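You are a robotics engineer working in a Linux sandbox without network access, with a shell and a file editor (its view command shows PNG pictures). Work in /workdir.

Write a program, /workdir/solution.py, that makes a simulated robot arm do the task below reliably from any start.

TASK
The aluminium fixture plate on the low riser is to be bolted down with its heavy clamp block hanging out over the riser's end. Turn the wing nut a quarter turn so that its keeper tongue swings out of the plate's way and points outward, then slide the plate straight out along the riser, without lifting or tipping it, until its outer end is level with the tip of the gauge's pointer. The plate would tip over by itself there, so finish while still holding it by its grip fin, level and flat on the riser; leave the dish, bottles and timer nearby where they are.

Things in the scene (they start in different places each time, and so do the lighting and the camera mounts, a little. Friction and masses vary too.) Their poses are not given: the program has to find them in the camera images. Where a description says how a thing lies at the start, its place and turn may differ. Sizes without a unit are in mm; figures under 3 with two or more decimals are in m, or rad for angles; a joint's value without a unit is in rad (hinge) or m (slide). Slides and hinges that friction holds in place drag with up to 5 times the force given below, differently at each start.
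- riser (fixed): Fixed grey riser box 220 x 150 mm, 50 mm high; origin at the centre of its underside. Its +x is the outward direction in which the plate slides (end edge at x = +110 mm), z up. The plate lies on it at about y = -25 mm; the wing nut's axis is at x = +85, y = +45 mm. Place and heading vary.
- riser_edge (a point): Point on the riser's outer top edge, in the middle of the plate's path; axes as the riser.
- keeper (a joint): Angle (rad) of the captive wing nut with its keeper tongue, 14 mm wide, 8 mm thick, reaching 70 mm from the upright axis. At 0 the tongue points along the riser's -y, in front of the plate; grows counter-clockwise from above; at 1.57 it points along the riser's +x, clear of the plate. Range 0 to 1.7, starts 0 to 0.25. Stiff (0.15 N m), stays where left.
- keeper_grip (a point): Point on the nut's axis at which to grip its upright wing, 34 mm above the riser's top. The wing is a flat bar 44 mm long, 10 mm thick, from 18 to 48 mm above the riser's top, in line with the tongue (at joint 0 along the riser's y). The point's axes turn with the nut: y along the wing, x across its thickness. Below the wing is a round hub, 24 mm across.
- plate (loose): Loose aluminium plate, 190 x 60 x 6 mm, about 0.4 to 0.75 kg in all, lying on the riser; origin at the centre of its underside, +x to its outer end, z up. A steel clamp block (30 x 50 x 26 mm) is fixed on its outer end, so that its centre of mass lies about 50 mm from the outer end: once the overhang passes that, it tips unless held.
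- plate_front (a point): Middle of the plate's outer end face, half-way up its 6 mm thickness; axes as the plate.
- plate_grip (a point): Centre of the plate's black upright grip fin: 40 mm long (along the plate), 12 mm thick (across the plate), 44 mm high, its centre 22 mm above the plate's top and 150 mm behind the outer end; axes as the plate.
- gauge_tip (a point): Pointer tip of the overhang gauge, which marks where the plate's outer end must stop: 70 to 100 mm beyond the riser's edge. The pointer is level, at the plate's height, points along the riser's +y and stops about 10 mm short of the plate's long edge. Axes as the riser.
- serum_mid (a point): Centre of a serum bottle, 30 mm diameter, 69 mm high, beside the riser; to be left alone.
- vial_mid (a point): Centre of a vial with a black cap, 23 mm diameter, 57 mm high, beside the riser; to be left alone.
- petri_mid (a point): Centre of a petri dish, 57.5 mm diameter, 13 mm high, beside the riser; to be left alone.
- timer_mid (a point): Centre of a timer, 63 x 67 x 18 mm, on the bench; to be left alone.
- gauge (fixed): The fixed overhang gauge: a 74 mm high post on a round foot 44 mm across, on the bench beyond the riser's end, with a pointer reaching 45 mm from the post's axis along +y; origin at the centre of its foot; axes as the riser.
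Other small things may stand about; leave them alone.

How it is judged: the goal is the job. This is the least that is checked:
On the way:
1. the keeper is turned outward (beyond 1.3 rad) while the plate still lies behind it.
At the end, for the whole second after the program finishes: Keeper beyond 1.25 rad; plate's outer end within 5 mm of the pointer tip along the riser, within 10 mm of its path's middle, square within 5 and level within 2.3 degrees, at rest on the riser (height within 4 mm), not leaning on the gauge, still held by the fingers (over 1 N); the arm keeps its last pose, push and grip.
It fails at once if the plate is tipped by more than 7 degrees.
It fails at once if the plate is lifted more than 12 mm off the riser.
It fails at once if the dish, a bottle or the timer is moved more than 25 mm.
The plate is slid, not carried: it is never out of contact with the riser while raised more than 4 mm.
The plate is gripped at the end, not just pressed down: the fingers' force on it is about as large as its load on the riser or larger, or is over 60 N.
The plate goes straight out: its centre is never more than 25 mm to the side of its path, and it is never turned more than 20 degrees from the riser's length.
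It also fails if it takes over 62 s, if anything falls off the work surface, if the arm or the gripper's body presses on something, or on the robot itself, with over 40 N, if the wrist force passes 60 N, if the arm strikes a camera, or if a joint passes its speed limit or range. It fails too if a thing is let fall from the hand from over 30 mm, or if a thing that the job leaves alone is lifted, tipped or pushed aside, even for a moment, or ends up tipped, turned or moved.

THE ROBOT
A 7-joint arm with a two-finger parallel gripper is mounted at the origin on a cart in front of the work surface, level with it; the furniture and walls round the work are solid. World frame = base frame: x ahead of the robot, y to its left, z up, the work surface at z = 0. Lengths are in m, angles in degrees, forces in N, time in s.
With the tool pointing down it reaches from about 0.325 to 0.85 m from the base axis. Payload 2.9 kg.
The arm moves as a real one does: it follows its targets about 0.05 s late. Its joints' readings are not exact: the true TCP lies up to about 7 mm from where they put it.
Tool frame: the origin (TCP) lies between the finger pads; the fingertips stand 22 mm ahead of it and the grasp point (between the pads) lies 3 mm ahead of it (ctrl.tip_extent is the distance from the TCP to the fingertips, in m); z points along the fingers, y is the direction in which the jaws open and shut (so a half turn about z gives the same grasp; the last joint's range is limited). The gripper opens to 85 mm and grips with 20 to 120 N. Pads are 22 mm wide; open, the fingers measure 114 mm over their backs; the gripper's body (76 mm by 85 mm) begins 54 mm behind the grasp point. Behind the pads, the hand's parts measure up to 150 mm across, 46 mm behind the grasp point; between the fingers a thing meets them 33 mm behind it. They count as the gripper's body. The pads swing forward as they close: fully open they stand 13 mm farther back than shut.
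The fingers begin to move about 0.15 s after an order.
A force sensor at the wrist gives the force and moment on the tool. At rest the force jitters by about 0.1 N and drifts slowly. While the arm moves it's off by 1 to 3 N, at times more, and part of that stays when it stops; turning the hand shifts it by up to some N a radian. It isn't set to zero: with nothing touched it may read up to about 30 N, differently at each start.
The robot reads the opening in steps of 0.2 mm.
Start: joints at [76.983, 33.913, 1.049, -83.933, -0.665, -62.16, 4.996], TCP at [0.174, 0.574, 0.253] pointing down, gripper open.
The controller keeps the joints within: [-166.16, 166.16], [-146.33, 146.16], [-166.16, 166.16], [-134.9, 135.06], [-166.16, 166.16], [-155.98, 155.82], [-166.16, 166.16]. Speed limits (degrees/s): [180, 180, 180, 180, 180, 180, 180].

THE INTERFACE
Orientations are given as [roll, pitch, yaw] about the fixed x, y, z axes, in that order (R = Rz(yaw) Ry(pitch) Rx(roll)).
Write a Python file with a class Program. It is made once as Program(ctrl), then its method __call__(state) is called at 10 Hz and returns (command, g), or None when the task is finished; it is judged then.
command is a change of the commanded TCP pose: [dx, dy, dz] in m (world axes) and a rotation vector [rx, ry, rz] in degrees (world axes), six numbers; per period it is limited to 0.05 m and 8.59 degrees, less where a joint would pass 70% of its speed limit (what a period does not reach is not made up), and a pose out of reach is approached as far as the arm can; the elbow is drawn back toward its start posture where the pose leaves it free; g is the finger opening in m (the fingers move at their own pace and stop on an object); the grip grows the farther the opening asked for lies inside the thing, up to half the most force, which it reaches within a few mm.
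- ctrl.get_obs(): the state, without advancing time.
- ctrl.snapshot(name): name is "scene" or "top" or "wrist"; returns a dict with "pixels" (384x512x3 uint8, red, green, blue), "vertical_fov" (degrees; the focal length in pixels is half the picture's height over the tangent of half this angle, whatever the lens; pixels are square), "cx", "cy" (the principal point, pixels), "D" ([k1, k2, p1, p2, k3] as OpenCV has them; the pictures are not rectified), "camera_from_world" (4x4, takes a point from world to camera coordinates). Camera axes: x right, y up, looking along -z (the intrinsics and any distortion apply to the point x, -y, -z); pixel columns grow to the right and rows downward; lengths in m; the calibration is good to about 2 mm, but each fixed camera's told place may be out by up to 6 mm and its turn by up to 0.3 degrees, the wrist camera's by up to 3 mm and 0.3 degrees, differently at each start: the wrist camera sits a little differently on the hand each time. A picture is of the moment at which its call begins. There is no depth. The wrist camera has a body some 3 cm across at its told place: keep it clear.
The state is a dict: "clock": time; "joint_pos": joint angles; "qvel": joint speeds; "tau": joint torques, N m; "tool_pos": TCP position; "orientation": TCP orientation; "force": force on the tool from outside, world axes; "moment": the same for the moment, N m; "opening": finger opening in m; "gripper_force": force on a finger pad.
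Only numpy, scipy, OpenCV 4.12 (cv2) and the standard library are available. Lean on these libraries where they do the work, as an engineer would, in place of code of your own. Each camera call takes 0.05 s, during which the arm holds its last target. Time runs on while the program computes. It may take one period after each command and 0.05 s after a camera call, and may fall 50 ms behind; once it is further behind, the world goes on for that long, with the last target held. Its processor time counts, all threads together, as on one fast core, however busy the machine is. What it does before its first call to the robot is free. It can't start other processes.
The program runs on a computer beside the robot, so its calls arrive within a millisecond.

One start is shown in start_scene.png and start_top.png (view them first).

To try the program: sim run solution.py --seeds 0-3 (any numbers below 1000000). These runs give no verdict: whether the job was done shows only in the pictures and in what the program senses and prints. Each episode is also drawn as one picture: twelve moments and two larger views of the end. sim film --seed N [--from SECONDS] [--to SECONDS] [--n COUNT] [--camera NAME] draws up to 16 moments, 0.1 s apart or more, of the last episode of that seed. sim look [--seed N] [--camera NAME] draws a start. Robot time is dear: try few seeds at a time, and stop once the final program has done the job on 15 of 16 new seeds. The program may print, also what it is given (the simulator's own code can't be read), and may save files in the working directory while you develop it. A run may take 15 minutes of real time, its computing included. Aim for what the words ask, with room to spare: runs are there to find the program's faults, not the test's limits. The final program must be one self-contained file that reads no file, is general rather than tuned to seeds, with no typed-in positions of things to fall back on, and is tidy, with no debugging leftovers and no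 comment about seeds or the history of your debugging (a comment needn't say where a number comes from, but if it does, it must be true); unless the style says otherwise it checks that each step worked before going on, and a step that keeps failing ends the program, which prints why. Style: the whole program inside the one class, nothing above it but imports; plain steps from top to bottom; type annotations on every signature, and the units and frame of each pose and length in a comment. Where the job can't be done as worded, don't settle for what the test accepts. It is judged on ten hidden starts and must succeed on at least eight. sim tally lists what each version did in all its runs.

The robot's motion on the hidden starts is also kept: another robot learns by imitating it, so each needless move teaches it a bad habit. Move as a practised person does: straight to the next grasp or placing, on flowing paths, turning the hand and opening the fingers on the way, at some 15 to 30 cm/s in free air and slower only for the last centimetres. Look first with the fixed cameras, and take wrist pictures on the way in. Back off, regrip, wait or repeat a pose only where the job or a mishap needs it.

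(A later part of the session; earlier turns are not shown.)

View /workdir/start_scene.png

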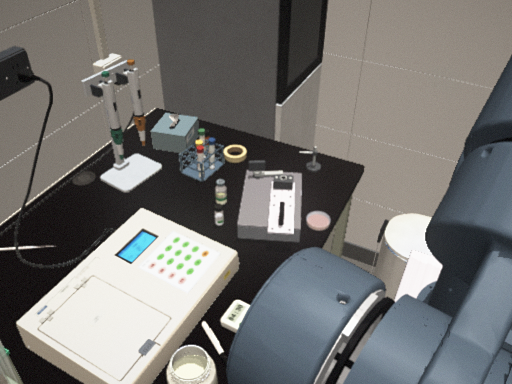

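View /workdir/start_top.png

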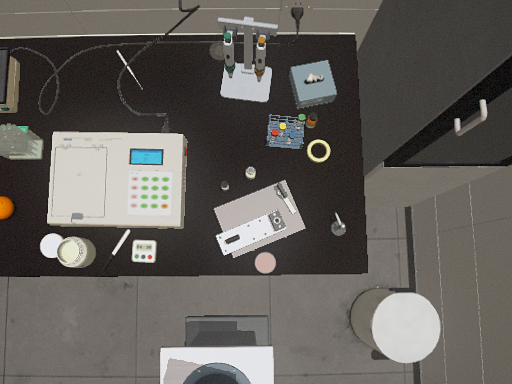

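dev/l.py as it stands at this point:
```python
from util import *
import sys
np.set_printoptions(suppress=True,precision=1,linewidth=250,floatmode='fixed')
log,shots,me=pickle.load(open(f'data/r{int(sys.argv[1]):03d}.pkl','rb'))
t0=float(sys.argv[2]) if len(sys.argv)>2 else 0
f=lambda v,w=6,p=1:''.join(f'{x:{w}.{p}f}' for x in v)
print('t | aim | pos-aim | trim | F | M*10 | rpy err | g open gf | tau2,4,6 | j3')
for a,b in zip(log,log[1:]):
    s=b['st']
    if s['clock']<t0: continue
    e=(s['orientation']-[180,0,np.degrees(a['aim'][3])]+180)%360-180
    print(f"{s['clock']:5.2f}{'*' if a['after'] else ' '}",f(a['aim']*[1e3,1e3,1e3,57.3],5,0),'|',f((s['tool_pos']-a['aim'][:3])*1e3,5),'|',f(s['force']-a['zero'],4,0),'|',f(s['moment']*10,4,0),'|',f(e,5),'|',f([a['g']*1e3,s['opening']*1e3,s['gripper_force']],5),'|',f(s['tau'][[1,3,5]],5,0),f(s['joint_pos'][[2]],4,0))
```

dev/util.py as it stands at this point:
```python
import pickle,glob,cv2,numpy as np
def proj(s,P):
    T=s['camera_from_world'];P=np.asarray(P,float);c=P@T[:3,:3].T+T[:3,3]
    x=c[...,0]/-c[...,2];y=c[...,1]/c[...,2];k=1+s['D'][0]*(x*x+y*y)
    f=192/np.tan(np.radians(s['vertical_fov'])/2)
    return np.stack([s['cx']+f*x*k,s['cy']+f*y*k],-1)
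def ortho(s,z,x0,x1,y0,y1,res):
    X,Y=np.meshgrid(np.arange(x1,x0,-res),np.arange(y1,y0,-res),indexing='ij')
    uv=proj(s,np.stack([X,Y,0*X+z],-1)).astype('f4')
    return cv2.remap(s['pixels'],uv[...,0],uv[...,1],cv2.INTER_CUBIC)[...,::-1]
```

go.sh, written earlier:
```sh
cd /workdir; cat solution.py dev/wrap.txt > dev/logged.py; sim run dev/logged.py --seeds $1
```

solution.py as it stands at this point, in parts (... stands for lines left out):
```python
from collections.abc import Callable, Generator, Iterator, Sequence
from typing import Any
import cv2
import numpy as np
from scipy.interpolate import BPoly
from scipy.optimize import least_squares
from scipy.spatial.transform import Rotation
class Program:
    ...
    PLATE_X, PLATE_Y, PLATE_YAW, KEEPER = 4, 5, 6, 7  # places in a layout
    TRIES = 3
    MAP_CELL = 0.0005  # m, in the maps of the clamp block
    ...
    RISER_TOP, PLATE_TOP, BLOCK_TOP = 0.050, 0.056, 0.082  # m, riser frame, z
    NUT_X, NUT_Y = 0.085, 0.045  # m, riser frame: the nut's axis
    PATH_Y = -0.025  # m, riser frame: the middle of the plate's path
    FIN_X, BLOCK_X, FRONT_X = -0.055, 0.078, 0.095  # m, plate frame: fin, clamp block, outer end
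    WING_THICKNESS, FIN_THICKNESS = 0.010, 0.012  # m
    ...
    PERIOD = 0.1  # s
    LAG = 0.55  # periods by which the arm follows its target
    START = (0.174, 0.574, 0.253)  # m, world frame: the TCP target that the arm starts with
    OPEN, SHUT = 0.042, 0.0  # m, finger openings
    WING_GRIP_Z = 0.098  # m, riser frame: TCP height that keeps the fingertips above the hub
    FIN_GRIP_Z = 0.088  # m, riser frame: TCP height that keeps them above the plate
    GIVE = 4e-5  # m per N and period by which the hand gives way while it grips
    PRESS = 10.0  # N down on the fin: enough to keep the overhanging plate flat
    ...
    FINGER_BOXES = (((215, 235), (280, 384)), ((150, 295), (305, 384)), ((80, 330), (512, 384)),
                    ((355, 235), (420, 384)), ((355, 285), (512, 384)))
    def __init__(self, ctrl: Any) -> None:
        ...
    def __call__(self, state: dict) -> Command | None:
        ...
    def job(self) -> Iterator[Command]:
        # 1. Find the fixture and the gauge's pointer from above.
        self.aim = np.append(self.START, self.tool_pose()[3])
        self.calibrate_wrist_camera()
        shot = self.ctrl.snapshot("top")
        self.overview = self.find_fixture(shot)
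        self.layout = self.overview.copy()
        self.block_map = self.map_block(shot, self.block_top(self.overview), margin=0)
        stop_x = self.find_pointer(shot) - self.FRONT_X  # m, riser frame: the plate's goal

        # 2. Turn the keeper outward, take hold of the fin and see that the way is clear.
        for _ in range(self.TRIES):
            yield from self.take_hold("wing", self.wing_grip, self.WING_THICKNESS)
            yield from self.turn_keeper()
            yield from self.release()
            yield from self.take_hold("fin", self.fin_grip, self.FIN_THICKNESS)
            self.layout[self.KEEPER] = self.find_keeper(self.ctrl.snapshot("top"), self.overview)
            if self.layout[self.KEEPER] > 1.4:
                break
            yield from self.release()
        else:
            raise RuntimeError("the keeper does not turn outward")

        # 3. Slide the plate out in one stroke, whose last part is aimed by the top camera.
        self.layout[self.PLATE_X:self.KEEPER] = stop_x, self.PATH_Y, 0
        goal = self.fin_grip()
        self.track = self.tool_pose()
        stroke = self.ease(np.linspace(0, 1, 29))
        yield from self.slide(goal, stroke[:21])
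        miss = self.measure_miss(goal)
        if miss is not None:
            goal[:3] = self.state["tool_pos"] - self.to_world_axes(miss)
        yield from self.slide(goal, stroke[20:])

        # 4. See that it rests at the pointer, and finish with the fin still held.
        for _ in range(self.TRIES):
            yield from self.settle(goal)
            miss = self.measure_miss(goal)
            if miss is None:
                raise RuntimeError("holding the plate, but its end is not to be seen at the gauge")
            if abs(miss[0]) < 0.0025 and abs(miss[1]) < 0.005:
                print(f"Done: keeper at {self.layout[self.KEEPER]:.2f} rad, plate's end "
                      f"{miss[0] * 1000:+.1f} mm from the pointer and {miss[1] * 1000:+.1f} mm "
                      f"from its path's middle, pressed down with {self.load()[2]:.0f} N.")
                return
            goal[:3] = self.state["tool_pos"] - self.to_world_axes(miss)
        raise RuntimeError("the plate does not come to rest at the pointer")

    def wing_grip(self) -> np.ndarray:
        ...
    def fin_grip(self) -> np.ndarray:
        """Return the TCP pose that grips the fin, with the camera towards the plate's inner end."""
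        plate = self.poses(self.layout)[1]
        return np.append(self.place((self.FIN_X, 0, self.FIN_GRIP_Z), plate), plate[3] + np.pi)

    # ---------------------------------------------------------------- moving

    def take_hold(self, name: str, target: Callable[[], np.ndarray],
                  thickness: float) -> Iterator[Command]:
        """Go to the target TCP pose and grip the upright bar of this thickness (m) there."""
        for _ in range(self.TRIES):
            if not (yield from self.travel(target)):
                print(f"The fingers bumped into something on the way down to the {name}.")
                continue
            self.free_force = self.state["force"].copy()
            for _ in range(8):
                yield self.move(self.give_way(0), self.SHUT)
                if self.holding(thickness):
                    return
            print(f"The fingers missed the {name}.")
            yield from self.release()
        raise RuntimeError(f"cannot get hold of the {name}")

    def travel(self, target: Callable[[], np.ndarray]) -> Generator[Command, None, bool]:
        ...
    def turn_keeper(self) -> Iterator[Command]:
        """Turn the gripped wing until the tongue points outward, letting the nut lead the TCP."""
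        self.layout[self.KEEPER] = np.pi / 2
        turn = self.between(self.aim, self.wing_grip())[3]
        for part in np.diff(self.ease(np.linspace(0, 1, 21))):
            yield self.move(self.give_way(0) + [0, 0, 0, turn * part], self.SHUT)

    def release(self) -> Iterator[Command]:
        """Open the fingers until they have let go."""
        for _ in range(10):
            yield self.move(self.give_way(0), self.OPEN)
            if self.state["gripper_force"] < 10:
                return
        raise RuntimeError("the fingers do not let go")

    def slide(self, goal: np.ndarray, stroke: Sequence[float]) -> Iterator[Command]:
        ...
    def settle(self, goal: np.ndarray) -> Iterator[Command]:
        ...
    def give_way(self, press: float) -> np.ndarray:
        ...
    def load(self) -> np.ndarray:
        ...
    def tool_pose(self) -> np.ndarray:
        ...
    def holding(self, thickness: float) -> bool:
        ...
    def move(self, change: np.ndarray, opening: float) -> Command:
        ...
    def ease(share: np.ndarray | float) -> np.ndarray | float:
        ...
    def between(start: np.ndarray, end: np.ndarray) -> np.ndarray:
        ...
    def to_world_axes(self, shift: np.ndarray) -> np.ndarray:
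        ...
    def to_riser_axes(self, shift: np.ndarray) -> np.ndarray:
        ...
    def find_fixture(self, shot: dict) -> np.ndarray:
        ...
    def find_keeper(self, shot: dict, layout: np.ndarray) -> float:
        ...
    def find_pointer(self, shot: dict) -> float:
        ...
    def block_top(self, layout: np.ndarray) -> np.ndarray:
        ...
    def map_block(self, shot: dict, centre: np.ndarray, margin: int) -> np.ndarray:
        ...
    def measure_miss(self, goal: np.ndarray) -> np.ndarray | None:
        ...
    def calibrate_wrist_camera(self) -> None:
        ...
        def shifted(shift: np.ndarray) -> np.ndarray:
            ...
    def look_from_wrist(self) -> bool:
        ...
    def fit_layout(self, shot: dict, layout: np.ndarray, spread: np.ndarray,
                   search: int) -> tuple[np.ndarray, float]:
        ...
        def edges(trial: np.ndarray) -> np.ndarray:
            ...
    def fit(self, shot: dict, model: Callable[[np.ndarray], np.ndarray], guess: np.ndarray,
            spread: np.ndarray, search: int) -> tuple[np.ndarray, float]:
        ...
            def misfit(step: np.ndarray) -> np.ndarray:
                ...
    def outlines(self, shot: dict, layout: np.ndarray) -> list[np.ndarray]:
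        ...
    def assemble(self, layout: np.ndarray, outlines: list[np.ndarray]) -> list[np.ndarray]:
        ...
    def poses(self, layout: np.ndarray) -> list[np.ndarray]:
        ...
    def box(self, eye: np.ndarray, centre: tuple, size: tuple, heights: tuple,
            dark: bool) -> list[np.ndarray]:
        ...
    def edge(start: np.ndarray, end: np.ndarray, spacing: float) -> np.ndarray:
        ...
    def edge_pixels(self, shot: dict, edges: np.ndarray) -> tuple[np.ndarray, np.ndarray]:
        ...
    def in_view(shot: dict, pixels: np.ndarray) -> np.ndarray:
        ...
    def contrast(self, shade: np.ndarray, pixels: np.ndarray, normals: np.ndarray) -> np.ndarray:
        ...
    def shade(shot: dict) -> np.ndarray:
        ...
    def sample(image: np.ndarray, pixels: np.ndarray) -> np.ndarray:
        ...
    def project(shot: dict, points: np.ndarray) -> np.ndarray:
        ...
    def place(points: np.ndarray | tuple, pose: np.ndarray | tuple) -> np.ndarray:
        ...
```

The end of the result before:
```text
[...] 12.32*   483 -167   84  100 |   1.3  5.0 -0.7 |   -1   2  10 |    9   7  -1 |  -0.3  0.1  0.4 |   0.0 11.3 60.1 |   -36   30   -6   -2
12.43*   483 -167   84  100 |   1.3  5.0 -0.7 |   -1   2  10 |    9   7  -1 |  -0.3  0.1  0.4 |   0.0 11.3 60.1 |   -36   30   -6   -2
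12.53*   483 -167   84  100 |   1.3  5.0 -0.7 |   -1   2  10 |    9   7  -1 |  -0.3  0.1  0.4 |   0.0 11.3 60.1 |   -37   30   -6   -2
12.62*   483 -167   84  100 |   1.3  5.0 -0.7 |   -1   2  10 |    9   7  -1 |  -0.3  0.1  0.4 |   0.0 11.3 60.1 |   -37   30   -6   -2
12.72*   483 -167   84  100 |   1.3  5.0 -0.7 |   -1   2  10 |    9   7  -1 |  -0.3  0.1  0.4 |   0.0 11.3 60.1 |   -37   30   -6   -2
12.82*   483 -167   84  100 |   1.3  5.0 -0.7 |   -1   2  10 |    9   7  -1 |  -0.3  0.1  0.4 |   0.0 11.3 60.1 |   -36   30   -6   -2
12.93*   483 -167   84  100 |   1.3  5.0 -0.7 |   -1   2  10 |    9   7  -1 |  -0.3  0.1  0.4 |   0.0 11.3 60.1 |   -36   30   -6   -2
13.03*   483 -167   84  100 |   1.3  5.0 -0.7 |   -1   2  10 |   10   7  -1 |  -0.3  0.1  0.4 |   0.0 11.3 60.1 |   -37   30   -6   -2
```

```bash
cd /workdir; for k in 5 6; do python3 dev/l.py $k 4.4 | head -16; done; python3 dev/l.py 1 4.6 | head -14
```

View /workdir/pics/film_23_7.png

```text
t | aim | pos-aim | trim | F | M*10 | rpy err | g open gf | tau2,4,6 | j3
 4.42    577 -166  100    5 |   0.1  0.3  3.9 |   -1  -0  -1 |    2  -0  -0 |  -0.0 -0.1  0.0 |  42.0 41.9  0.0 |   -57    3    7   -8
 4.53    576 -166   96    5 |   0.0  0.2  2.9 |   -1   0  -0 |    2   0  -0 |  -0.0 -0.1  0.0 |  42.0 41.9  0.0 |   -54    3    7   -8
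 4.62    576 -166   93    5 |   0.0  0.1  2.3 |   -0  -0  -0 |    2  -0  -0 |  -0.0 -0.1 -0.0 |   0.0 41.9  0.0 |   -53    3    7   -7
 4.72    576 -166   92    5 |  -0.2  0.2  0.7 |    0  -0  -1 |    2   0  -0 |  -0.0 -0.0 -0.0 |   0.0 36.1  0.0 |   -59    3    7   -7
 4.83    576 -166   92    5 |  -0.3  0.2  0.0 |    0   0   0 |    2  -0  -0 |  -0.0  0.0 -0.0 |   0.0 21.1  0.0 |   -72    2    7   -7
 4.92    576 -166   92    5 |  -0.7  1.4 -0.5 |   -6   5  -1 |    9  11   1 |   0.1  0.1  0.1 |   0.0  8.9 58.4 |   -86    1    7   -7
 5.03    576 -166   92    6 |  -0.5  1.1 -0.7 |   -3   8  24 |   16   5  -0 |   0.1  0.2 -0.3 |   0.0  8.9 62.5 |  -105   -2    9   -6
 5.12    576 -165   93    7 |  -0.3  0.8 -1.8 |   -4  10  42 |   22   6  -6 |   0.1  0.3 -1.2 |   0.0  8.9 65.8 |  -131   -6   10   -6
 5.22    576 -165   95   10 |  -0.2  0.5 -3.4 |   -1   7  29 |   14   1  -7 |   0.1  0.3 -1.7 |   0.0  8.9 64.0 |  -131   -6    8   -5
 5.33    576 -165   96   13 |  -0.2  0.3 -4.5 |    3   2  10 |    4  -7  -7 |   0.0  0.2 -2.2 |   0.0  8.9 61.1 |  -134   -3    6   -4
 5.42    576 -165   96   17 |  -0.3  0.2 -4.9 |    5   1   4 |    0 -11  -7 |   0.0  0.2 -2.6 |   0.0  8.9 60.0 |  -138   -3    5   -3
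 5.53    576 -165   96   22 |  -0.5  0.1 -5.1 |    4  -0   4 |   -0 -11  -7 |   0.1  0.2 -3.0 |   0.0  8.9 59.8 |  -140   -3    5   -2
 5.62    576 -165   96   27 |  -0.6  0.0 -5.3 |    5  -1   2 |   -1 -11  -7 |   0.1  0.2 -3.3 |   0.0  8.9 59.6 |  -140   -3    5   -1
 5.72    577 -165   97   33 |  -0.7 -0.0 -5.4 |    6  -2   1 |   -2 -12  -7 |   0.1  0.2 -3.5 |   0.0  8.9 59.4 |  -139   -2    5    0
 5.83    577 -165   97   40 |  -0.8 -0.0 -5.5 |    6  -1  -2 |   -2 -11  -7 |   0.2  0.2 -3.7 |   0.0  8.9 59.2 |  -139   -2    5    2
t | aim | pos-aim | trim | F | M*10 | rpy err | g open gf | tau2,4,6 | j3
 4.49    631 -156   99    5 |   0.1  0.3  3.4 |   -1   0  -2 |   -2  -0  -1 |  -0.0 -0.1 -0.0 |  42.0 41.9  0.0 |   -61    5    7   -5
 4.59    631 -156   95    5 |   0.1  0.2  2.7 |   -2   0  -1 |   -2  -0  -1 |  -0.0 -0.1 -0.0 |  42.0 41.9  0.0 |   -59    4    7   -5
 4.69    631 -156   93    5 |   0.0  0.2  2.1 |   -1  -0  -1 |   -2  -0  -1 |  -0.0 -0.0 -0.0 |   0.0 41.9  0.0 |   -59    4    7   -5
 4.79    631 -156   93    5 |  -0.4  0.3 -0.0 |   -2   0  -1 |   -2  -0  -1 |   0.0  0.0 -0.0 |   0.0 36.1  0.0 |   -72    5    7   -4
 4.89    631 -156   93    5 |  -0.6  0.2 -0.6 |    0  -0   0 |   -2  -1  -1 |   0.0  0.1 -0.0 |   0.0 21.1  0.0 |   -87    4    7   -4
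 4.99    631 -156   93    5 |  -0.9  1.2 -1.3 |   -4   4  -3 |    1  10  -0 |   0.1  0.2 -0.0 |   0.0  8.9 58.6 |  -103    3    7   -4
 5.09    631 -156   92    5 |  -0.8  1.0 -1.4 |   -3   6  21 |   10   5  -2 |   0.1  0.2 -0.4 |   0.0  8.9 62.8 |  -120   -0    9   -4
 5.19    631 -155   93    7 |  -0.7  0.7 -2.4 |   -3   7  36 |   13   7  -7 |   0.0  0.3 -1.3 |   0.0  8.9 65.3 |  -139   -4   10   -3
 5.29    631 -155   95   10 |  -0.6  0.4 -3.7 |   -2   4  24 |    7   2  -7 |   0.0  0.3 -1.8 |   0.0  8.9 63.9 |  -138   -3    8   -3
 5.39    631 -155   96   13 |  -0.5  0.2 -4.6 |    3   1  10 |   -1  -6  -7 |   0.0  0.3 -2.3 |   0.0  8.9 61.8 |  -141   -1    6   -2
 5.49    631 -155   96   18 |  -0.6  0.1 -5.0 |    5   0   5 |   -4  -9  -7 |   0.1  0.2 -2.7 |   0.0  8.9 60.9 |  -144   -1    6   -1
 5.59    631 -155   96   23 |  -0.8 -0.1 -5.3 |    6  -0   2 |   -5 -10  -7 |   0.1  0.2 -3.1 |   0.0  8.9 60.6 |  -146   -1    5    1
 5.69    631 -155   96   28 |  -0.9 -0.3 -5.4 |    6  -2   1 |   -6 -10  -7 |   0.1  0.2 -3.4 |   0.0  8.9 60.4 |  -146   -1    5    2
 5.79    631 -155   96   35 |  -1.0 -0.4 -5.5 |    5  -2   1 |   -7 -11  -7 |   0.1  0.2 -3.6 |   0.0  8.9 60.2 |  -146   -1    5    3
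 5.89    632 -155   97   41 |  -1.0 -0.5 -5.6 |    6  -2  -0 |   -8 -11  -7 |   0.2  0.2 -3.8 |   0.0  8.9 60.1 |  -146   -1    5    5
t | aim | pos-aim | trim | F | M*10 | rpy err | g open gf | tau2,4,6 | j3
 4.63    554 -212   98    6 |  -0.1  0.2  2.6 |    1   1   0 |    0  -2  -1 |  -0.0 -0.0 -0.0 |  42.0 41.9  0.0 |   -53    3    7   -8
 4.73    554 -212   95    6 |  -0.0  0.2  2.1 |    1   0   1 |    0  -2  -1 |  -0.0 -0.0 -0.0 |  42.0 41.9  0.0 |   -51    2    7   -8
 4.83    554 -212   94    6 |  -0.2  0.3  0.8 |    1   1  -0 |    0  -2  -1 |  -0.0 -0.0 -0.0 |  42.0 41.9  0.0 |   -57    3    7   -7
 4.93    554 -212   94    6 |  -0.3  0.2 -0.0 |    1   1   0 |    0  -2  -1 |  -0.0  0.0 -0.0 |   0.0 41.9  0.0 |   -70    2    7   -7
 5.03    554 -212   94    6 |  -0.8  0.3 -1.1 |    1   1  -0 |    0  -2  -1 |   0.0  0.1 -0.0 |   0.0 36.1  0.0 |   -86    2    7   -7
 5.13    554 -212   94    6 |  -1.2  0.5 -1.9 |   -0  -0  -0 |    0  -2  -1 |   0.1  0.2 -0.0 |   0.0 21.1  0.0 |  -105    2    7   -7
 5.23    554 -212   94    6 |  -1.4  0.1 -2.3 |   -1  -0  -1 |    2   3  -1 |   0.1  0.3 -0.1 |   0.0  8.9 60.0 |  -126    1    7   -7
 5.33    554 -212   94    7 |  -1.4  0.1 -2.4 |   -1   2  16 |    3  -0  -3 |   0.1  0.3 -0.4 |   0.0  8.9 62.8 |  -139   -1    8   -6
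 5.43    554 -212   95    8 |  -1.4  0.1 -3.1 |   -1   2  14 |    2  -2  -4 |   0.1  0.3 -1.1 |   0.0  8.9 62.7 |  -138   -2    7   -6
 5.53    554 -212   95   11 |  -1.3 -0.0 -3.6 |    1  -1   6 |   -3  -4  -4 |   0.1  0.3 -1.6 |   0.0  8.9 61.4 |  -139   -0    7   -5
 5.63    554 -212   96   14 |  -1.3 -0.1 -3.8 |    1  -1   1 |   -5  -7  -4 |   0.1  0.3 -2.0 |   0.0  8.9 60.6 |  -141   -0    6   -4
 5.73    554 -212   96   18 |  -1.3 -0.2 -3.9 |    3  -2   1 |   -6  -7  -4 |   0.1  0.3 -2.4 |   0.0  8.9 60.3 |  -142   -1    6   -4
 5.83    554 -212   96   23 |  -1.4 -0.3 -4.0 |    3  -3  -1 |   -7  -8  -5 |   0.1  0.3 -2.7 |   0.0  8.9 60.2 |  -142   -1    6   -2
```

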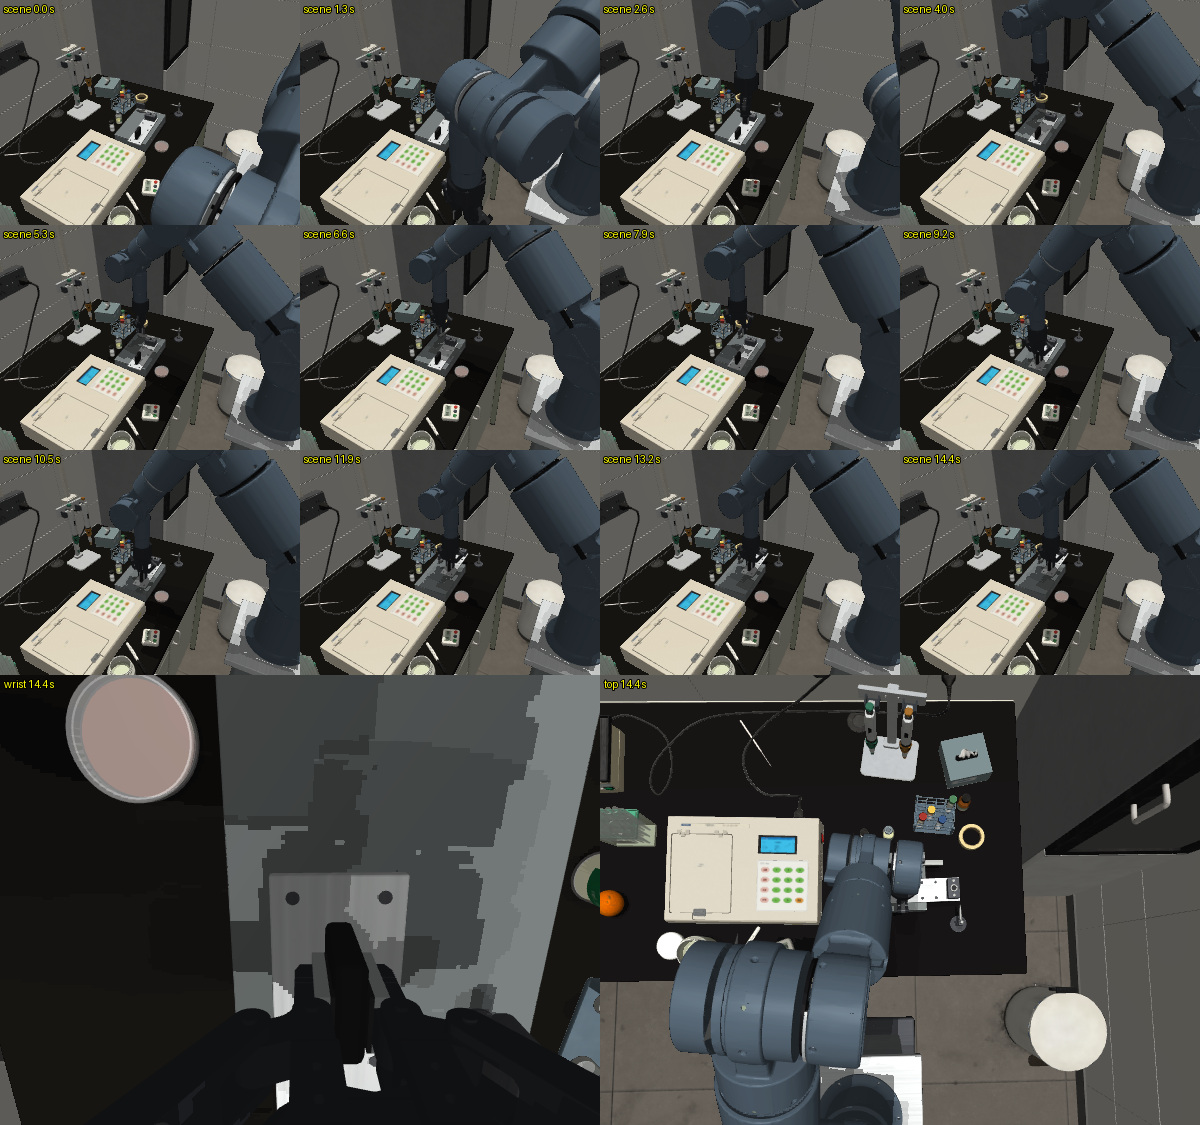

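```bash
cd /workdir; python3 - <<'E'
s=open('solution.py').read()
s=s.replace('''        for part in np.diff(self.ease(np.linspace(0, 1, 21))):
            yield self.move(self.give_way(0) + [0, 0, 0, turn * part], self.SHUT)
''','''        # The turn reverses the shoulder, whose slack would press the hand down onto the nut.
        slack = np.clip(self.SLACK - (self.aim - self.tool_pose())[2], 0, self.SLACK)
        rises = np.pad([0.3, 0.4, 0.25, 0.05], (0, 16)) * slack
        for rise, part in zip(rises, np.diff(self.ease(np.linspace(0, 1, 21)))):
            yield self.move(self.give_way(0) + [0, 0, rise, turn * part], self.SHUT)
''')
s=s.replace('''    START =''','''    SLACK = 0.0045  # m by which the TCP's target rises before a reversing shoulder follows
    START =''')
open('solution.py','w').write(s)
import sys;sys.path.insert(0,'dev')
from util import *
from scipy.optimize import least_squares
d=pickle.load(open('data/g000.pkl','rb'))
for a,b in (((196,217),(239,252)),((198,128),(142,218))):
    r=least_squares(lambda p:np.r_[proj(d['top'],p)-a,proj(d['scene'],p)-b],[.5,.1,.1]);print(r.x.round(3),r.fun.round(1))
E
bash dev/go.sh 8-11 | grep -v drawn; cat > dev/s.py <<'E'
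from util import *
import sys
for k in range(int(sys.argv[1]),int(sys.argv[2])+1):
    log,shots,me=pickle.load(open(f'data/r{k:03d}.pkl','rb'))
    seg=[];cur=[]
    for b in log:
        if b['st']['gripper_force']>30: cur.append(b)
        elif cur: seg.append(cur);cur=[]
    seg.append(cur);o=f'{k}:'
    for c in seg:
        if not c: continue
        F=np.array([b['st']['force']-b['zero'] for b in c]);z=np.array([b['st']['tool_pos'][2] for b in c])*1e3;op=[b['st']['opening']*1e3 for b in c];M=np.array([b['st']['moment'][2] for b in c])
        o+=f" [t{c[0]['st']['clock']:.1f} n{len(c)} Fz {F[:,2].min():.0f}..{F[:,2].max():.0f} end {F[-1,2]:.0f} Fxy {np.hypot(*F[:,:2].T).max():.0f} dz {(z-z[0]).min():.1f}..{(z-z[0]).max():.1f} open {min(op):.1f}..{max(op):.1f} Mz {M.min():.2f}]"
    print(o)
E
python3 dev/s.py 4 10
```

```text
[0.49  0.084 0.062] [ 0.8  2.2 -1.9 -0.2]
[0.743 0.081 0.074] [ 1.1  2.2 -2.  -0.3]
seed 8: ran (14.58 s, 0.43 s of it while the program computed)
  peaks (forces smoothed over 0.04 s; joint_speed as a share of its limit): {'wrist_N': 26.54, 'joint_speed': 0.28}
  printed:
    miss [-29.   -2.7] expected [-30.   -0.2]
    miss [-0.2  1.7] expected [-0.7  0.2]
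    Done: keeper at 1.60 rad, plate's end -0.2 mm from the pointer and +1.7 mm from its path's middle, pressed down with 12 N.
    log 9 [1.0, 0.87, 0.76, 0.75, 0.81] heading -73
seed 9: ran (14.4 s, 0.45 s of it while the program computed)
  peaks (forces smoothed over 0.04 s; joint_speed as a share of its limit): {'wrist_N': 31.07, 'joint_speed': 0.29}
  printed:
    miss [-26.   -2.9] expected [-26.5  -0.9]
    miss [-0.3  2.4] expected [-0.8  0.4]
    Done: keeper at 1.60 rad, plate's end -0.3 mm from the pointer and +2.4 mm from its path's middle, pressed down with 12 N.
    log 10 [1.0, 0.87, 0.74, 0.75, 0.84] heading -73
seed 10: ran (14.62 s, 0.47 s of it while the program computed)
  peaks (forces smoothed over 0.04 s; joint_speed as a share of its limit): {'wrist_N': 30.53, 'joint_speed': 0.3}
  printed:
    miss [-32.9  -1.1] expected [-33.4  -0.6]
    miss [0.  1.4] expected [-1.   0.4]
    Done: keeper at 1.58 rad, plate's end +0.0 mm from the pointer and +1.4 mm from its path's middle, pressed down with 12 N.
    log 7 [1.0, 0.9, 0.79, 0.72, 0.79] heading -92
seed 11: ran (14.62 s, 0.47 s of it while the program computed)
  peaks (forces smoothed over 0.04 s; joint_speed as a share of its limit): {'wrist_N': 35.98, 'joint_speed': 0.32}
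  printed:
    miss [-28.2  -0.4] expected [-28.7  -1.4]
    miss [ 0.3 -1. ] expected [-0.2 -0. ]
    Done: keeper at 1.56 rad, plate's end +0.3 mm from the pointer and -1.0 mm from its path's middle, pressed down with 10 N.
    log 8 [1.0, 0.89, 0.72, 0.75, 0.75] heading -95
4 run
4: [t5.0 n22 Fz -3..40 end 0 Fxy 9 dz -0.7..0.0 open 8.9..8.9 Mz -0.47] [t9.3 n37 Fz -1..18 end 10 Fxy 6 dz -0.4..0.0 open 11.3..11.3 Mz -0.24]
5: [t4.9 n22 Fz -17..42 end -17 Fxy 10 dz -0.6..0.0 open 8.9..8.9 Mz -0.74] [t9.2 n37 Fz -1..14 end 10 Fxy 5 dz -0.3..0.1 open 11.3..11.3 Mz -0.21]
6: [t5.0 n22 Fz -10..36 end -10 Fxy 8 dz -0.6..0.0 open 8.9..8.9 Mz -0.74] [t9.2 n37 Fz -2..12 end 10 Fxy 5 dz -0.2..0.1 open 11.3..11.3 Mz -0.12]
7: [t5.2 n22 Fz -12..27 end 0 Fxy 11 dz -0.6..0.0 open 8.9..8.9 Mz -0.83] [t9.4 n37 Fz -1..15 end 13 Fxy 5 dz -0.4..0.0 open 11.3..11.3 Mz 0.22]
8: [t5.2 n22 Fz -14..30 end -14 Fxy 12 dz -0.6..0.0 open 8.9..8.9 Mz -0.53] [t9.4 n37 Fz -1..12 end 10 Fxy 6 dz -0.3..0.1 open 11.3..11.3 Mz -0.16]
9: [t5.1 n22 Fz -19..26 end -19 Fxy 10 dz -0.6..0.0 open 8.9..8.9 Mz -0.42] [t9.4 n37 Fz -1..19 end 12 Fxy 6 dz -0.7..0.0 open 11.3..11.3 Mz -0.16]
10: [t5.0 n22 Fz -20..31 end -20 Fxy 10 dz -0.6..0.0 open 8.9..8.9 Mz -0.61] [t9.2 n37 Fz -1..19 end 12 Fxy 6 dz -0.5..0.0 open 11.3..11.3 Mz -0.23]
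```

```bash
cd /workdir; for k in 8 10; do python3 dev/l.py $k 4.7 | head -32; done
```

```text
t | aim | pos-aim | trim | F | M*10 | rpy err | g open gf | tau2,4,6 | j3
 4.78    591 -228   96   -3 |   0.3  0.1  3.0 |    2  -0   0 |   -0   0   1 |  -0.0 -0.1  0.0 |  42.0 41.9  0.0 |   -58    4    7   -7
 4.88    591 -228   93   -3 |   0.1  0.1  2.3 |    3  -1   0 |   -0   0   1 |  -0.0 -0.1 -0.0 |   0.0 41.9  0.0 |   -57    4    7   -6
 4.97    591 -228   92   -3 |  -0.2  0.2  0.5 |    2  -2  -0 |   -0   0   1 |   0.0 -0.0 -0.0 |   0.0 36.1  0.0 |   -65    4    7   -6
 5.08    591 -228   92   -3 |  -0.4  0.2 -0.3 |   -0   0   1 |   -0   0   1 |  -0.0  0.0 -0.0 |   0.0 21.1  0.0 |   -82    3    7   -6
 5.17    591 -228   93   -3 |  -0.4  2.6 -0.9 |   -6   8   5 |    9  11   4 |   0.2  0.2  0.2 |   0.0  8.9 60.3 |   -97    2    8   -5
 5.28    591 -227   94   -3 |  -0.2  2.2 -2.4 |   -4  12  30 |   22   7   3 |   0.1  0.2 -0.2 |   0.0  8.9 64.4 |  -134   -1    8   -5
 5.38    591 -227   96   -1 |  -0.0  1.8 -5.0 |   -2  10  26 |   18   3  -4 |   0.1  0.3 -1.2 |   0.0  8.9 64.0 |  -143   -2    6   -5
 5.47    591 -227   98    1 |  -0.1  1.5 -6.7 |    6   2  -3 |    0 -14  -5 |   0.1  0.2 -1.8 |   0.0  8.9 59.7 |  -146    0    5   -4
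 5.58    591 -226   98    5 |  -0.4  1.5 -6.8 |    8  -1  -9 |   -4 -18  -5 |   0.1  0.2 -2.3 |   0.0  8.9 58.6 |  -149    0    4   -3
 5.67    591 -226   98   10 |  -0.7  1.5 -6.5 |    7   1  -5 |   -1 -15  -5 |   0.2  0.3 -2.7 |   0.0  8.9 59.7 |  -149   -0    5   -2
 5.78    592 -226   98   15 |  -0.9  1.4 -6.4 |    5   1  -0 |    1 -12  -5 |   0.2  0.3 -3.1 |   0.0  8.9 60.3 |  -148   -1    5   -1
 5.88    592 -226   98   21 |  -1.0  1.4 -6.4 |    5   1  -0 |    0 -11  -5 |   0.2  0.3 -3.4 |   0.0  8.9 60.2 |  -147   -0    5    1
 5.97    592 -226   98   27 |  -1.2  1.3 -6.4 |    5   0  -3 |   -0 -11  -5 |   0.3  0.2 -3.7 |   0.0  8.9 60.0 |  -146   -0    5    2
 6.08    592 -226   98   34 |  -1.3  1.2 -6.4 |    4   1  -2 |   -0 -11  -5 |   0.3  0.2 -3.8 |   0.0  8.9 60.0 |  -145    0    5    4
 6.17    592 -226   98   41 |  -1.4  1.2 -6.3 |    4   0  -2 |   -0 -10  -5 |   0.4  0.2 -3.9 |   0.0  8.9 60.1 |  -145    0    5    5
 6.28    593 -226   98   48 |  -1.5  1.1 -6.3 |    5  -0  -2 |   -0 -10  -5 |   0.4  0.1 -3.9 |   0.0  8.9 60.1 |  -144    0    5    7
 6.38    593 -226   97   54 |  -1.5  1.1 -6.2 |    4  -0  -2 |   -0  -9  -5 |   0.4  0.1 -3.9 |   0.0  8.9 60.1 |  -143    1    5    8
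 6.47    593 -226   97   61 |  -1.6  1.1 -6.2 |    4   1  -3 |    0  -9  -5 |   0.4  0.0 -3.7 |   0.0  8.9 60.1 |  -142    1    6   10
 6.58    593 -226   97   67 |  -1.6  1.1 -6.1 |    5   0  -2 |    1  -9  -5 |   0.4 -0.0 -3.5 |   0.0  8.9 60.2 |  -141    1    6   11
 6.67    593 -226   97   72 |  -1.7  1.1 -6.1 |    5   0  -2 |    1  -8  -5 |   0.4 -0.1 -3.2 |   0.0  8.9 60.2 |  -140    1    6   12
 6.78    594 -226   97   77 |  -1.8  1.1 -6.0 |    6   1  -1 |    1  -8  -5 |   0.4 -0.1 -2.8 |   0.0  8.9 60.3 |  -140    2    6   13
 6.88    594 -226   97   80 |  -1.9  1.0 -6.0 |    5   1   0 |    2  -6  -5 |   0.4 -0.1 -2.4 |   0.0  8.9 60.4 |  -139    2    6   13
 6.97    594 -226   97   83 |  -2.0  1.0 -6.0 |    5   1   1 |    2  -5  -5 |   0.4 -0.2 -1.9 |   0.0  8.9 60.5 |  -138    2    6   13
 7.08    594 -226   97   84 |  -2.2  0.9 -6.1 |    3   1   1 |    2  -4  -5 |   0.4 -0.2 -1.4 |   0.0  8.9 60.6 |  -137    5    5   14
 7.17    594 -226   97   85 |  -2.3  0.9 -6.1 |    3   1   1 |    2  -4  -5 |   0.4 -0.2 -0.6 |   0.0  8.9 60.5 |  -150   14    4   14
 7.28    594 -226   97   85 |  -2.5  0.8 -6.1 |    9   2 -14 |    5 -14  -5 |   0.3 -0.2 -0.0 |  42.0  8.9 58.6 |  -147   29    2   13
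 7.38    595 -226   97   85 |  -4.9  0.5 -4.9 |    1   0  -1 |   -0  -0   1 |   0.5 -0.2  0.2 |  42.0 14.7  0.0 |  -130   37    2   13
 7.47    595 -226  103   85 |  -4.0 -1.8 -8.4 |   -1  -1   0 |   -1   0   0 |   0.3 -0.1  0.1 |  42.0 29.7  0.0 |  -168   37   -8   12
 7.58    593 -222  114   85 |  -1.7 -3.5-10.8 |   -0   0   0 |   -1  -0   1 |   0.1 -0.1 -0.1 |  42.0 41.7  0.0 |  -186   34   -8   12
 7.67    589 -211  127   85 |   2.3 -8.6 -8.4 |   -1   0   1 |   -1   1   1 |  -0.1  0.0 -0.2 |  42.0 41.9  0.0 |  -177   -1   -7   12
 7.78    583 -193  138   85 |   9.9-13.2 -0.0 |    3  -3   3 |   -2  -1   0 |  -0.9  0.2 -0.2 |  42.0 41.9  0.0 |  -139  -12   -6   11
t | aim | pos-aim | trim | F | M*10 | rpy err | g open gf | tau2,4,6 | j3
 4.75    623 -155   92   28 |  -0.0  0.2  1.8 |    0  -0  -1 |   -0  -1   1 |  -0.0 -0.0 -0.0 |   0.0 36.1  0.0 |   -58    4    7   -4
 4.85    623 -155   92   28 |  -0.4  0.3 -0.1 |   -0   0  -0 |   -0  -1   1 |   0.0  0.0 -0.0 |   0.0 21.1  0.0 |   -69    5    7   -3
 4.95    623 -155   92   28 |  -0.7  0.8 -0.0 |   -6   5   0 |    5  10  -3 |   0.1  0.1 -0.3 |   0.0  8.9 58.6 |   -81    3    7   -3
 5.05    622 -155   94   28 |  -0.5  0.6 -1.5 |   -4   6  20 |   12   7  -4 |   0.1  0.1 -0.6 |   0.0  8.9 62.0 |  -115    1    7   -3
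 5.15    622 -154   96   30 |  -0.3  0.4 -4.2 |   -5   7  31 |   14   8  -4 |   0.1  0.2 -1.2 |   0.0  8.9 63.7 |  -144   -2    5   -3
 5.25    622 -154   99   32 |  -0.1  0.2 -6.4 |    2   1   7 |    1  -6  -4 |   0.1  0.2 -1.7 |   0.0  8.9 60.1 |  -145    0    3   -2
 5.35    622 -154   99   35 |  -0.3  0.2 -6.8 |    9  -3 -10 |   -8 -20  -5 |   0.1  0.2 -2.1 |   0.0  8.9 58.3 |  -148    1    4   -1
 5.45    622 -154   99   39 |  -0.6  0.3 -6.5 |    9  -2  -6 |   -6 -21  -5 |   0.2  0.2 -2.5 |   0.0  8.9 58.7 |  -149   -1    4   -0
 5.55    623 -154   99   44 |  -0.8  0.3 -6.3 |    7  -0   1 |   -2 -15  -5 |   0.2  0.2 -2.8 |   0.0  8.9 59.9 |  -147   -1    5    1
 5.65    623 -154   99   49 |  -1.0  0.3 -6.4 |    5  -1  -0 |   -2 -14  -5 |   0.3  0.2 -3.1 |   0.0  8.9 59.8 |  -147   -1    5    2
 5.75    623 -154   99   55 |  -1.1  0.3 -6.4 |    6  -1  -1 |   -2 -14  -5 |   0.3  0.2 -3.3 |   0.0  8.9 59.6 |  -146   -0    5    3
 5.85    623 -154   99   61 |  -1.2  0.3 -6.4 |    6   1  -3 |   -2 -14  -5 |   0.3  0.1 -3.5 |   0.0  8.9 59.6 |  -145   -0    5    5
 5.95    624 -154   98   67 |  -1.3  0.2 -6.4 |    6   0  -1 |   -1 -13  -5 |   0.3  0.1 -3.5 |   0.0  8.9 59.6 |  -145   -0    5    6
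 6.05    624 -154   98   73 |  -1.4  0.2 -6.4 |    7   1  -2 |   -1 -12  -6 |   0.4  0.0 -3.6 |   0.0  8.9 59.7 |  -144    0    5    7
 6.15    624 -154   98   79 |  -1.5  0.2 -6.3 |    6   0  -2 |   -1 -12  -6 |   0.4 -0.0 -3.5 |   0.0  8.9 59.6 |  -143    0    5    9
 6.25    624 -154   98   85 |  -1.6  0.2 -6.3 |    6   1  -1 |   -0 -11  -6 |   0.4 -0.1 -3.4 |   0.0  8.9 59.7 |  -143    1    5   10
 6.35    625 -154   98   90 |  -1.6  0.2 -6.3 |    5   2  -1 |    0 -10  -6 |   0.4 -0.1 -3.2 |   0.0  8.9 59.7 |  -142    1    5   11
 6.45    625 -154   98   95 |  -1.7  0.2 -6.3 |    5   1  -1 |    0 -10  -6 |   0.4 -0.1 -2.9 |   0.0  8.9 59.7 |  -141    1    6   12
 6.55    625 -154   98   99 |  -1.8  0.2 -6.2 |    6   3  -1 |    0  -9  -6 |   0.4 -0.2 -2.6 |   0.0  8.9 59.8 |  -141    1    6   12
 6.65    625 -154   98  102 |  -1.9  0.1 -6.2 |    4   3  -0 |    1  -8  -6 |   0.4 -0.2 -2.2 |   0.0  8.9 59.8 |  -140    2    6   13
 6.75    625 -154   98  105 |  -2.0  0.0 -6.2 |    4   2  -0 |    0  -6  -6 |   0.4 -0.2 -1.8 |   0.0  8.9 59.9 |  -140    2    5   13
 6.85    626 -154   98  106 |  -2.1 -0.1 -6.2 |    4   2   1 |   -0  -5  -6 |   0.4 -0.2 -1.2 |   0.0  8.9 60.0 |  -149    4    5   13
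 6.95    626 -154   98  107 |  -2.2 -0.1 -6.2 |    6   1 -11 |   -3 -10  -6 |   0.3 -0.2 -0.5 |   0.0  8.9 58.4 |  -149   12    3   13
 7.05    626 -154   98  107 |  -2.5 -0.2 -5.7 |    8   2 -20 |    1 -16  -6 |   0.3 -0.2 -0.0 |  42.0  8.9 58.2 |  -140   24    3   13
 7.15    626 -154   97  107 |  -4.5 -0.6 -4.2 |    0   2  -0 |    1  -0  -1 |   0.4 -0.2  0.2 |  42.0 14.7  0.0 |  -117   36    3   13
 7.25    626 -153  103  107 |  -4.2 -1.6 -8.6 |   -0   0  -1 |    1  -0  -1 |   0.3 -0.2  0.1 |  42.0 29.7  0.0 |  -167   38   -6   12
 7.35    624 -150  114  106 |  -0.9 -3.0-11.9 |    1  -1   1 |    1  -1  -1 |   0.1 -0.2 -0.1 |  42.0 41.7  0.0 |  -194   33   -9   12
 7.45    616 -141  128  106 |   5.7 -7.3 -8.8 |   -0  -0   1 |    0  -1  -1 |  -0.2  0.0 -0.0 |  42.0 41.9  0.0 |  -187   -8   -6   11
 7.55    604 -126  138  106 |  13.4-10.7 -0.4 |    1   0   1 |    0  -2  -1 |  -0.8  0.4  0.2 |  42.0 41.9  0.0 |  -143  -12   -2   10
 7.65    591 -109  144  106 |   9.8 -9.4  3.8 |   -2   1  -0 |    1  -0  -1 |  -0.2  0.2  0.3 |  42.0 41.9  0.0 |  -121   -2   10    9
 7.75    578  -92  146  105 |   9.7 -9.1  6.1 |    1   1  -1 |    1  -1  -1 |  -0.2  0.2  0.4 |  42.0 41.9  0.0 |  -121   -2    8    8
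Exception ignored on flushing sys.stdout:
BrokenPipeError: [Errno 32] Broken pipe
Exception ignored on flushing sys.stdout:
BrokenPipeError: [Errno 32] Broken pipe
```

```bash
cd /workdir; python3 - <<'E'
s=open('solution.py').read()
a=s.index("        # The turn reverses the shoulder");b=s.index("    def release")
s=s[:a]+'''        for part in np.diff(self.ease(np.linspace(0, 1, 21))):
            yield self.move(self.give_way(0) + [0, 0, 0, turn * part], self.SHUT)

'''+s[b:]
s=s.replace('''    def take_hold(self, name: str, target: Callable[[], np.ndarray],
                  thickness: float) -> Iterator[Command]:
        """Go to the target TCP pose and grip the upright bar of this thickness (m) there."""
''','''    def take_hold(self, name: str, target: Callable[[], np.ndarray], thickness: float,
                  slack: float) -> Iterator[Command]:
        """Go to the target TCP pose and grip the upright bar of this thickness (m) there.

        As the fingers close the arm's target rises by slack (m), so that it does not bear down.
        """
''')
s=s.replace('''            for _ in range(8):
''','''            yield self.move(np.array([0, 0, slack, 0]), self.SHUT)
            for _ in range(8):
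''')
s=s.replace("self.wing_grip, self.WING_THICKNESS)","self.wing_grip, self.WING_THICKNESS, self.SLACK)").replace("self.fin_grip, self.FIN_THICKNESS)","self.fin_grip, self.FIN_THICKNESS, 0)")
s=s.replace("    SLACK = 0.0045  # m by which the TCP's target rises before a reversing shoulder follows\n","    SLACK = 0.003  # m of upward command that the shoulder's friction swallows after a descent\n")
open('solution.py','w').write(s)
E
bash dev/go.sh 4-6 | grep -v drawn;python3 dev/s.py 11 13;python3 dev/l.py 11 4.5 | head -16
```

```text
seed 4: ran (14.57 s, 0.42 s of it while the program computed)
  peaks (forces smoothed over 0.04 s; joint_speed as a share of its limit): {'wrist_N': 19.59, 'joint_speed': 0.29}
  printed:
    miss [-29.3   1.7] expected [-30.3  -0.3]
    miss [-0.8 -0.5] expected [-0.3  0. ]
    Done: keeper at 1.62 rad, plate's end -0.8 mm from the pointer and -0.5 mm from its path's middle, pressed down with 10 N.
    log 11 [1.0, 0.88, 0.8, 0.79, 0.81] heading -93
seed 5: ran (14.4 s, 0.45 s of it while the program computed)
  peaks (forces smoothed over 0.04 s; joint_speed as a share of its limit): {'wrist_N': 29.44, 'joint_speed': 0.32}
  printed:
    miss [-32.8  -1.7] expected [-32.8  -0.2]
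    miss [-0.4  1.8] expected [-0.4  0.3]
    Done: keeper at 1.54 rad, plate's end -0.4 mm from the pointer and +1.8 mm from its path's middle, pressed down with 10 N.
    log 12 [1.0, 0.84, 0.8, 0.74, 0.8] heading -88
seed 6: ran (14.38 s, 0.43 s of it while the program computed)
  peaks (forces smoothed over 0.04 s; joint_speed as a share of its limit): {'wrist_N': 17.3, 'joint_speed': 0.27}
  printed:
    miss [-26.1  -0.3] expected [-26.6  -0.3]
    miss [-0.2 -0. ] expected [-0.2 -0. ]
    Done: keeper at 1.60 rad, plate's end -0.2 mm from the pointer and -0.0 mm from its path's middle, pressed down with 10 N.
    log 13 [1.0, 0.89, 0.76, 0.78, 0.81] heading -85
3 run
11: [t5.1 n22 Fz -11..18 end -11 Fxy 8 dz -0.6..0.0 open 8.9..8.9 Mz -0.72] [t9.4 n37 Fz -1..13 end 10 Fxy 6 dz -0.2..0.1 open 11.3..11.3 Mz -0.24]
12: [t5.0 n22 Fz -3..27 end -0 Fxy 9 dz -0.6..0.0 open 8.9..8.9 Mz -0.13] [t9.2 n37 Fz -0..12 end 10 Fxy 6 dz -0.2..0.1 open 11.3..11.3 Mz 0.15]
13: [t4.9 n22 Fz -11..13 end -0 Fxy 8 dz -0.6..0.0 open 8.9..8.9 Mz -0.46] [t9.2 n37 Fz -1..17 end 10 Fxy 6 dz -0.2..0.1 open 11.3..11.3 Mz 0.05]
t | aim | pos-aim | trim | F | M*10 | rpy err | g open gf | tau2,4,6 | j3
 4.52    585 -230  106    6 |   0.5  0.6  5.0 |    1  -0   0 |    1   3  -1 |  -0.0 -0.1  0.1 |  42.0 41.9  0.0 |   -59    4    7   -7
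 4.62    584 -230  101    6 |   0.2  0.3  3.6 |    1  -1   0 |    1   3  -1 |  -0.0 -0.1  0.0 |  42.0 41.9  0.0 |   -58    4    7   -7
 4.72    584 -230   97    6 |   0.1  0.2  2.7 |    1  -1   0 |    1   3  -1 |  -0.0 -0.1  0.0 |  42.0 41.9  0.0 |   -57    4    7   -6
 4.82    584 -230   94    6 |   0.0  0.2  2.1 |    1  -1   1 |    1   3  -1 |  -0.0 -0.0 -0.0 |   0.0 41.9  0.0 |   -56    4    7   -6
 4.92    584 -230   93    6 |  -0.3  0.3  0.3 |    1  -1   0 |    1   3  -1 |   0.0  0.0 -0.0 |   0.0 36.1  0.0 |   -64    4    7   -6
 5.02    584 -230   96    6 |  -0.5  0.2 -3.2 |   -0  -0   0 |    1   3  -1 |   0.0  0.1 -0.0 |   0.0 21.1  0.0 |  -120    4    3   -6
 5.12    584 -230   96    6 |  -0.7  0.8 -3.6 |   -4   4  -3 |    6  13  -4 |   0.1  0.2 -0.2 |   0.0  8.9 58.9 |  -137    2    2   -5
 5.22    584 -230   96    6 |  -0.6  0.6 -3.6 |   -2   5  18 |   11   6  -6 |   0.1  0.2 -0.6 |   0.0  8.9 62.7 |  -141   -1    4   -5
 5.32    584 -229   97    8 |  -0.5  0.5 -4.3 |    1   2  12 |    5  -1  -6 |   0.1  0.2 -1.2 |   0.0  8.9 62.0 |  -142   -1    5   -5
 5.42    584 -229   97   10 |  -0.6  0.4 -4.8 |    5  -2   1 |   -4 -10  -7 |   0.1  0.3 -1.7 |   0.0  8.9 60.2 |  -144   -1    6   -4
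 5.52    585 -229   97   14 |  -0.8  0.4 -4.8 |    5  -2  -1 |   -4  -8  -7 |   0.1  0.3 -2.1 |   0.0  8.9 59.9 |  -145   -1    5   -3
 5.62    585 -229   97   18 |  -0.9  0.3 -4.8 |    5  -2   1 |   -3  -8  -7 |   0.1  0.3 -2.5 |   0.0  8.9 60.1 |  -146   -1    5   -2
 5.72    585 -229   97   23 |  -1.0  0.3 -4.9 |    5  -3   2 |   -4  -8  -7 |   0.2  0.3 -2.9 |   0.0  8.9 60.2 |  -145   -1    5   -1
 5.82    585 -230   98   28 |  -1.1  0.2 -5.0 |    4  -4  -1 |   -5  -8  -7 |   0.2  0.2 -3.2 |   0.0  8.9 60.0 |  -145   -1    5    0
 5.92    585 -230   97   34 |  -1.2  0.2 -5.0 |    4  -4  -3 |   -5  -8  -7 |   0.2  0.2 -3.4 |   0.0  8.9 59.9 |  -145   -1    5    2
Exception ignored on flushing sys.stdout:
BrokenPipeError: [Errno 32] Broken pipe
```

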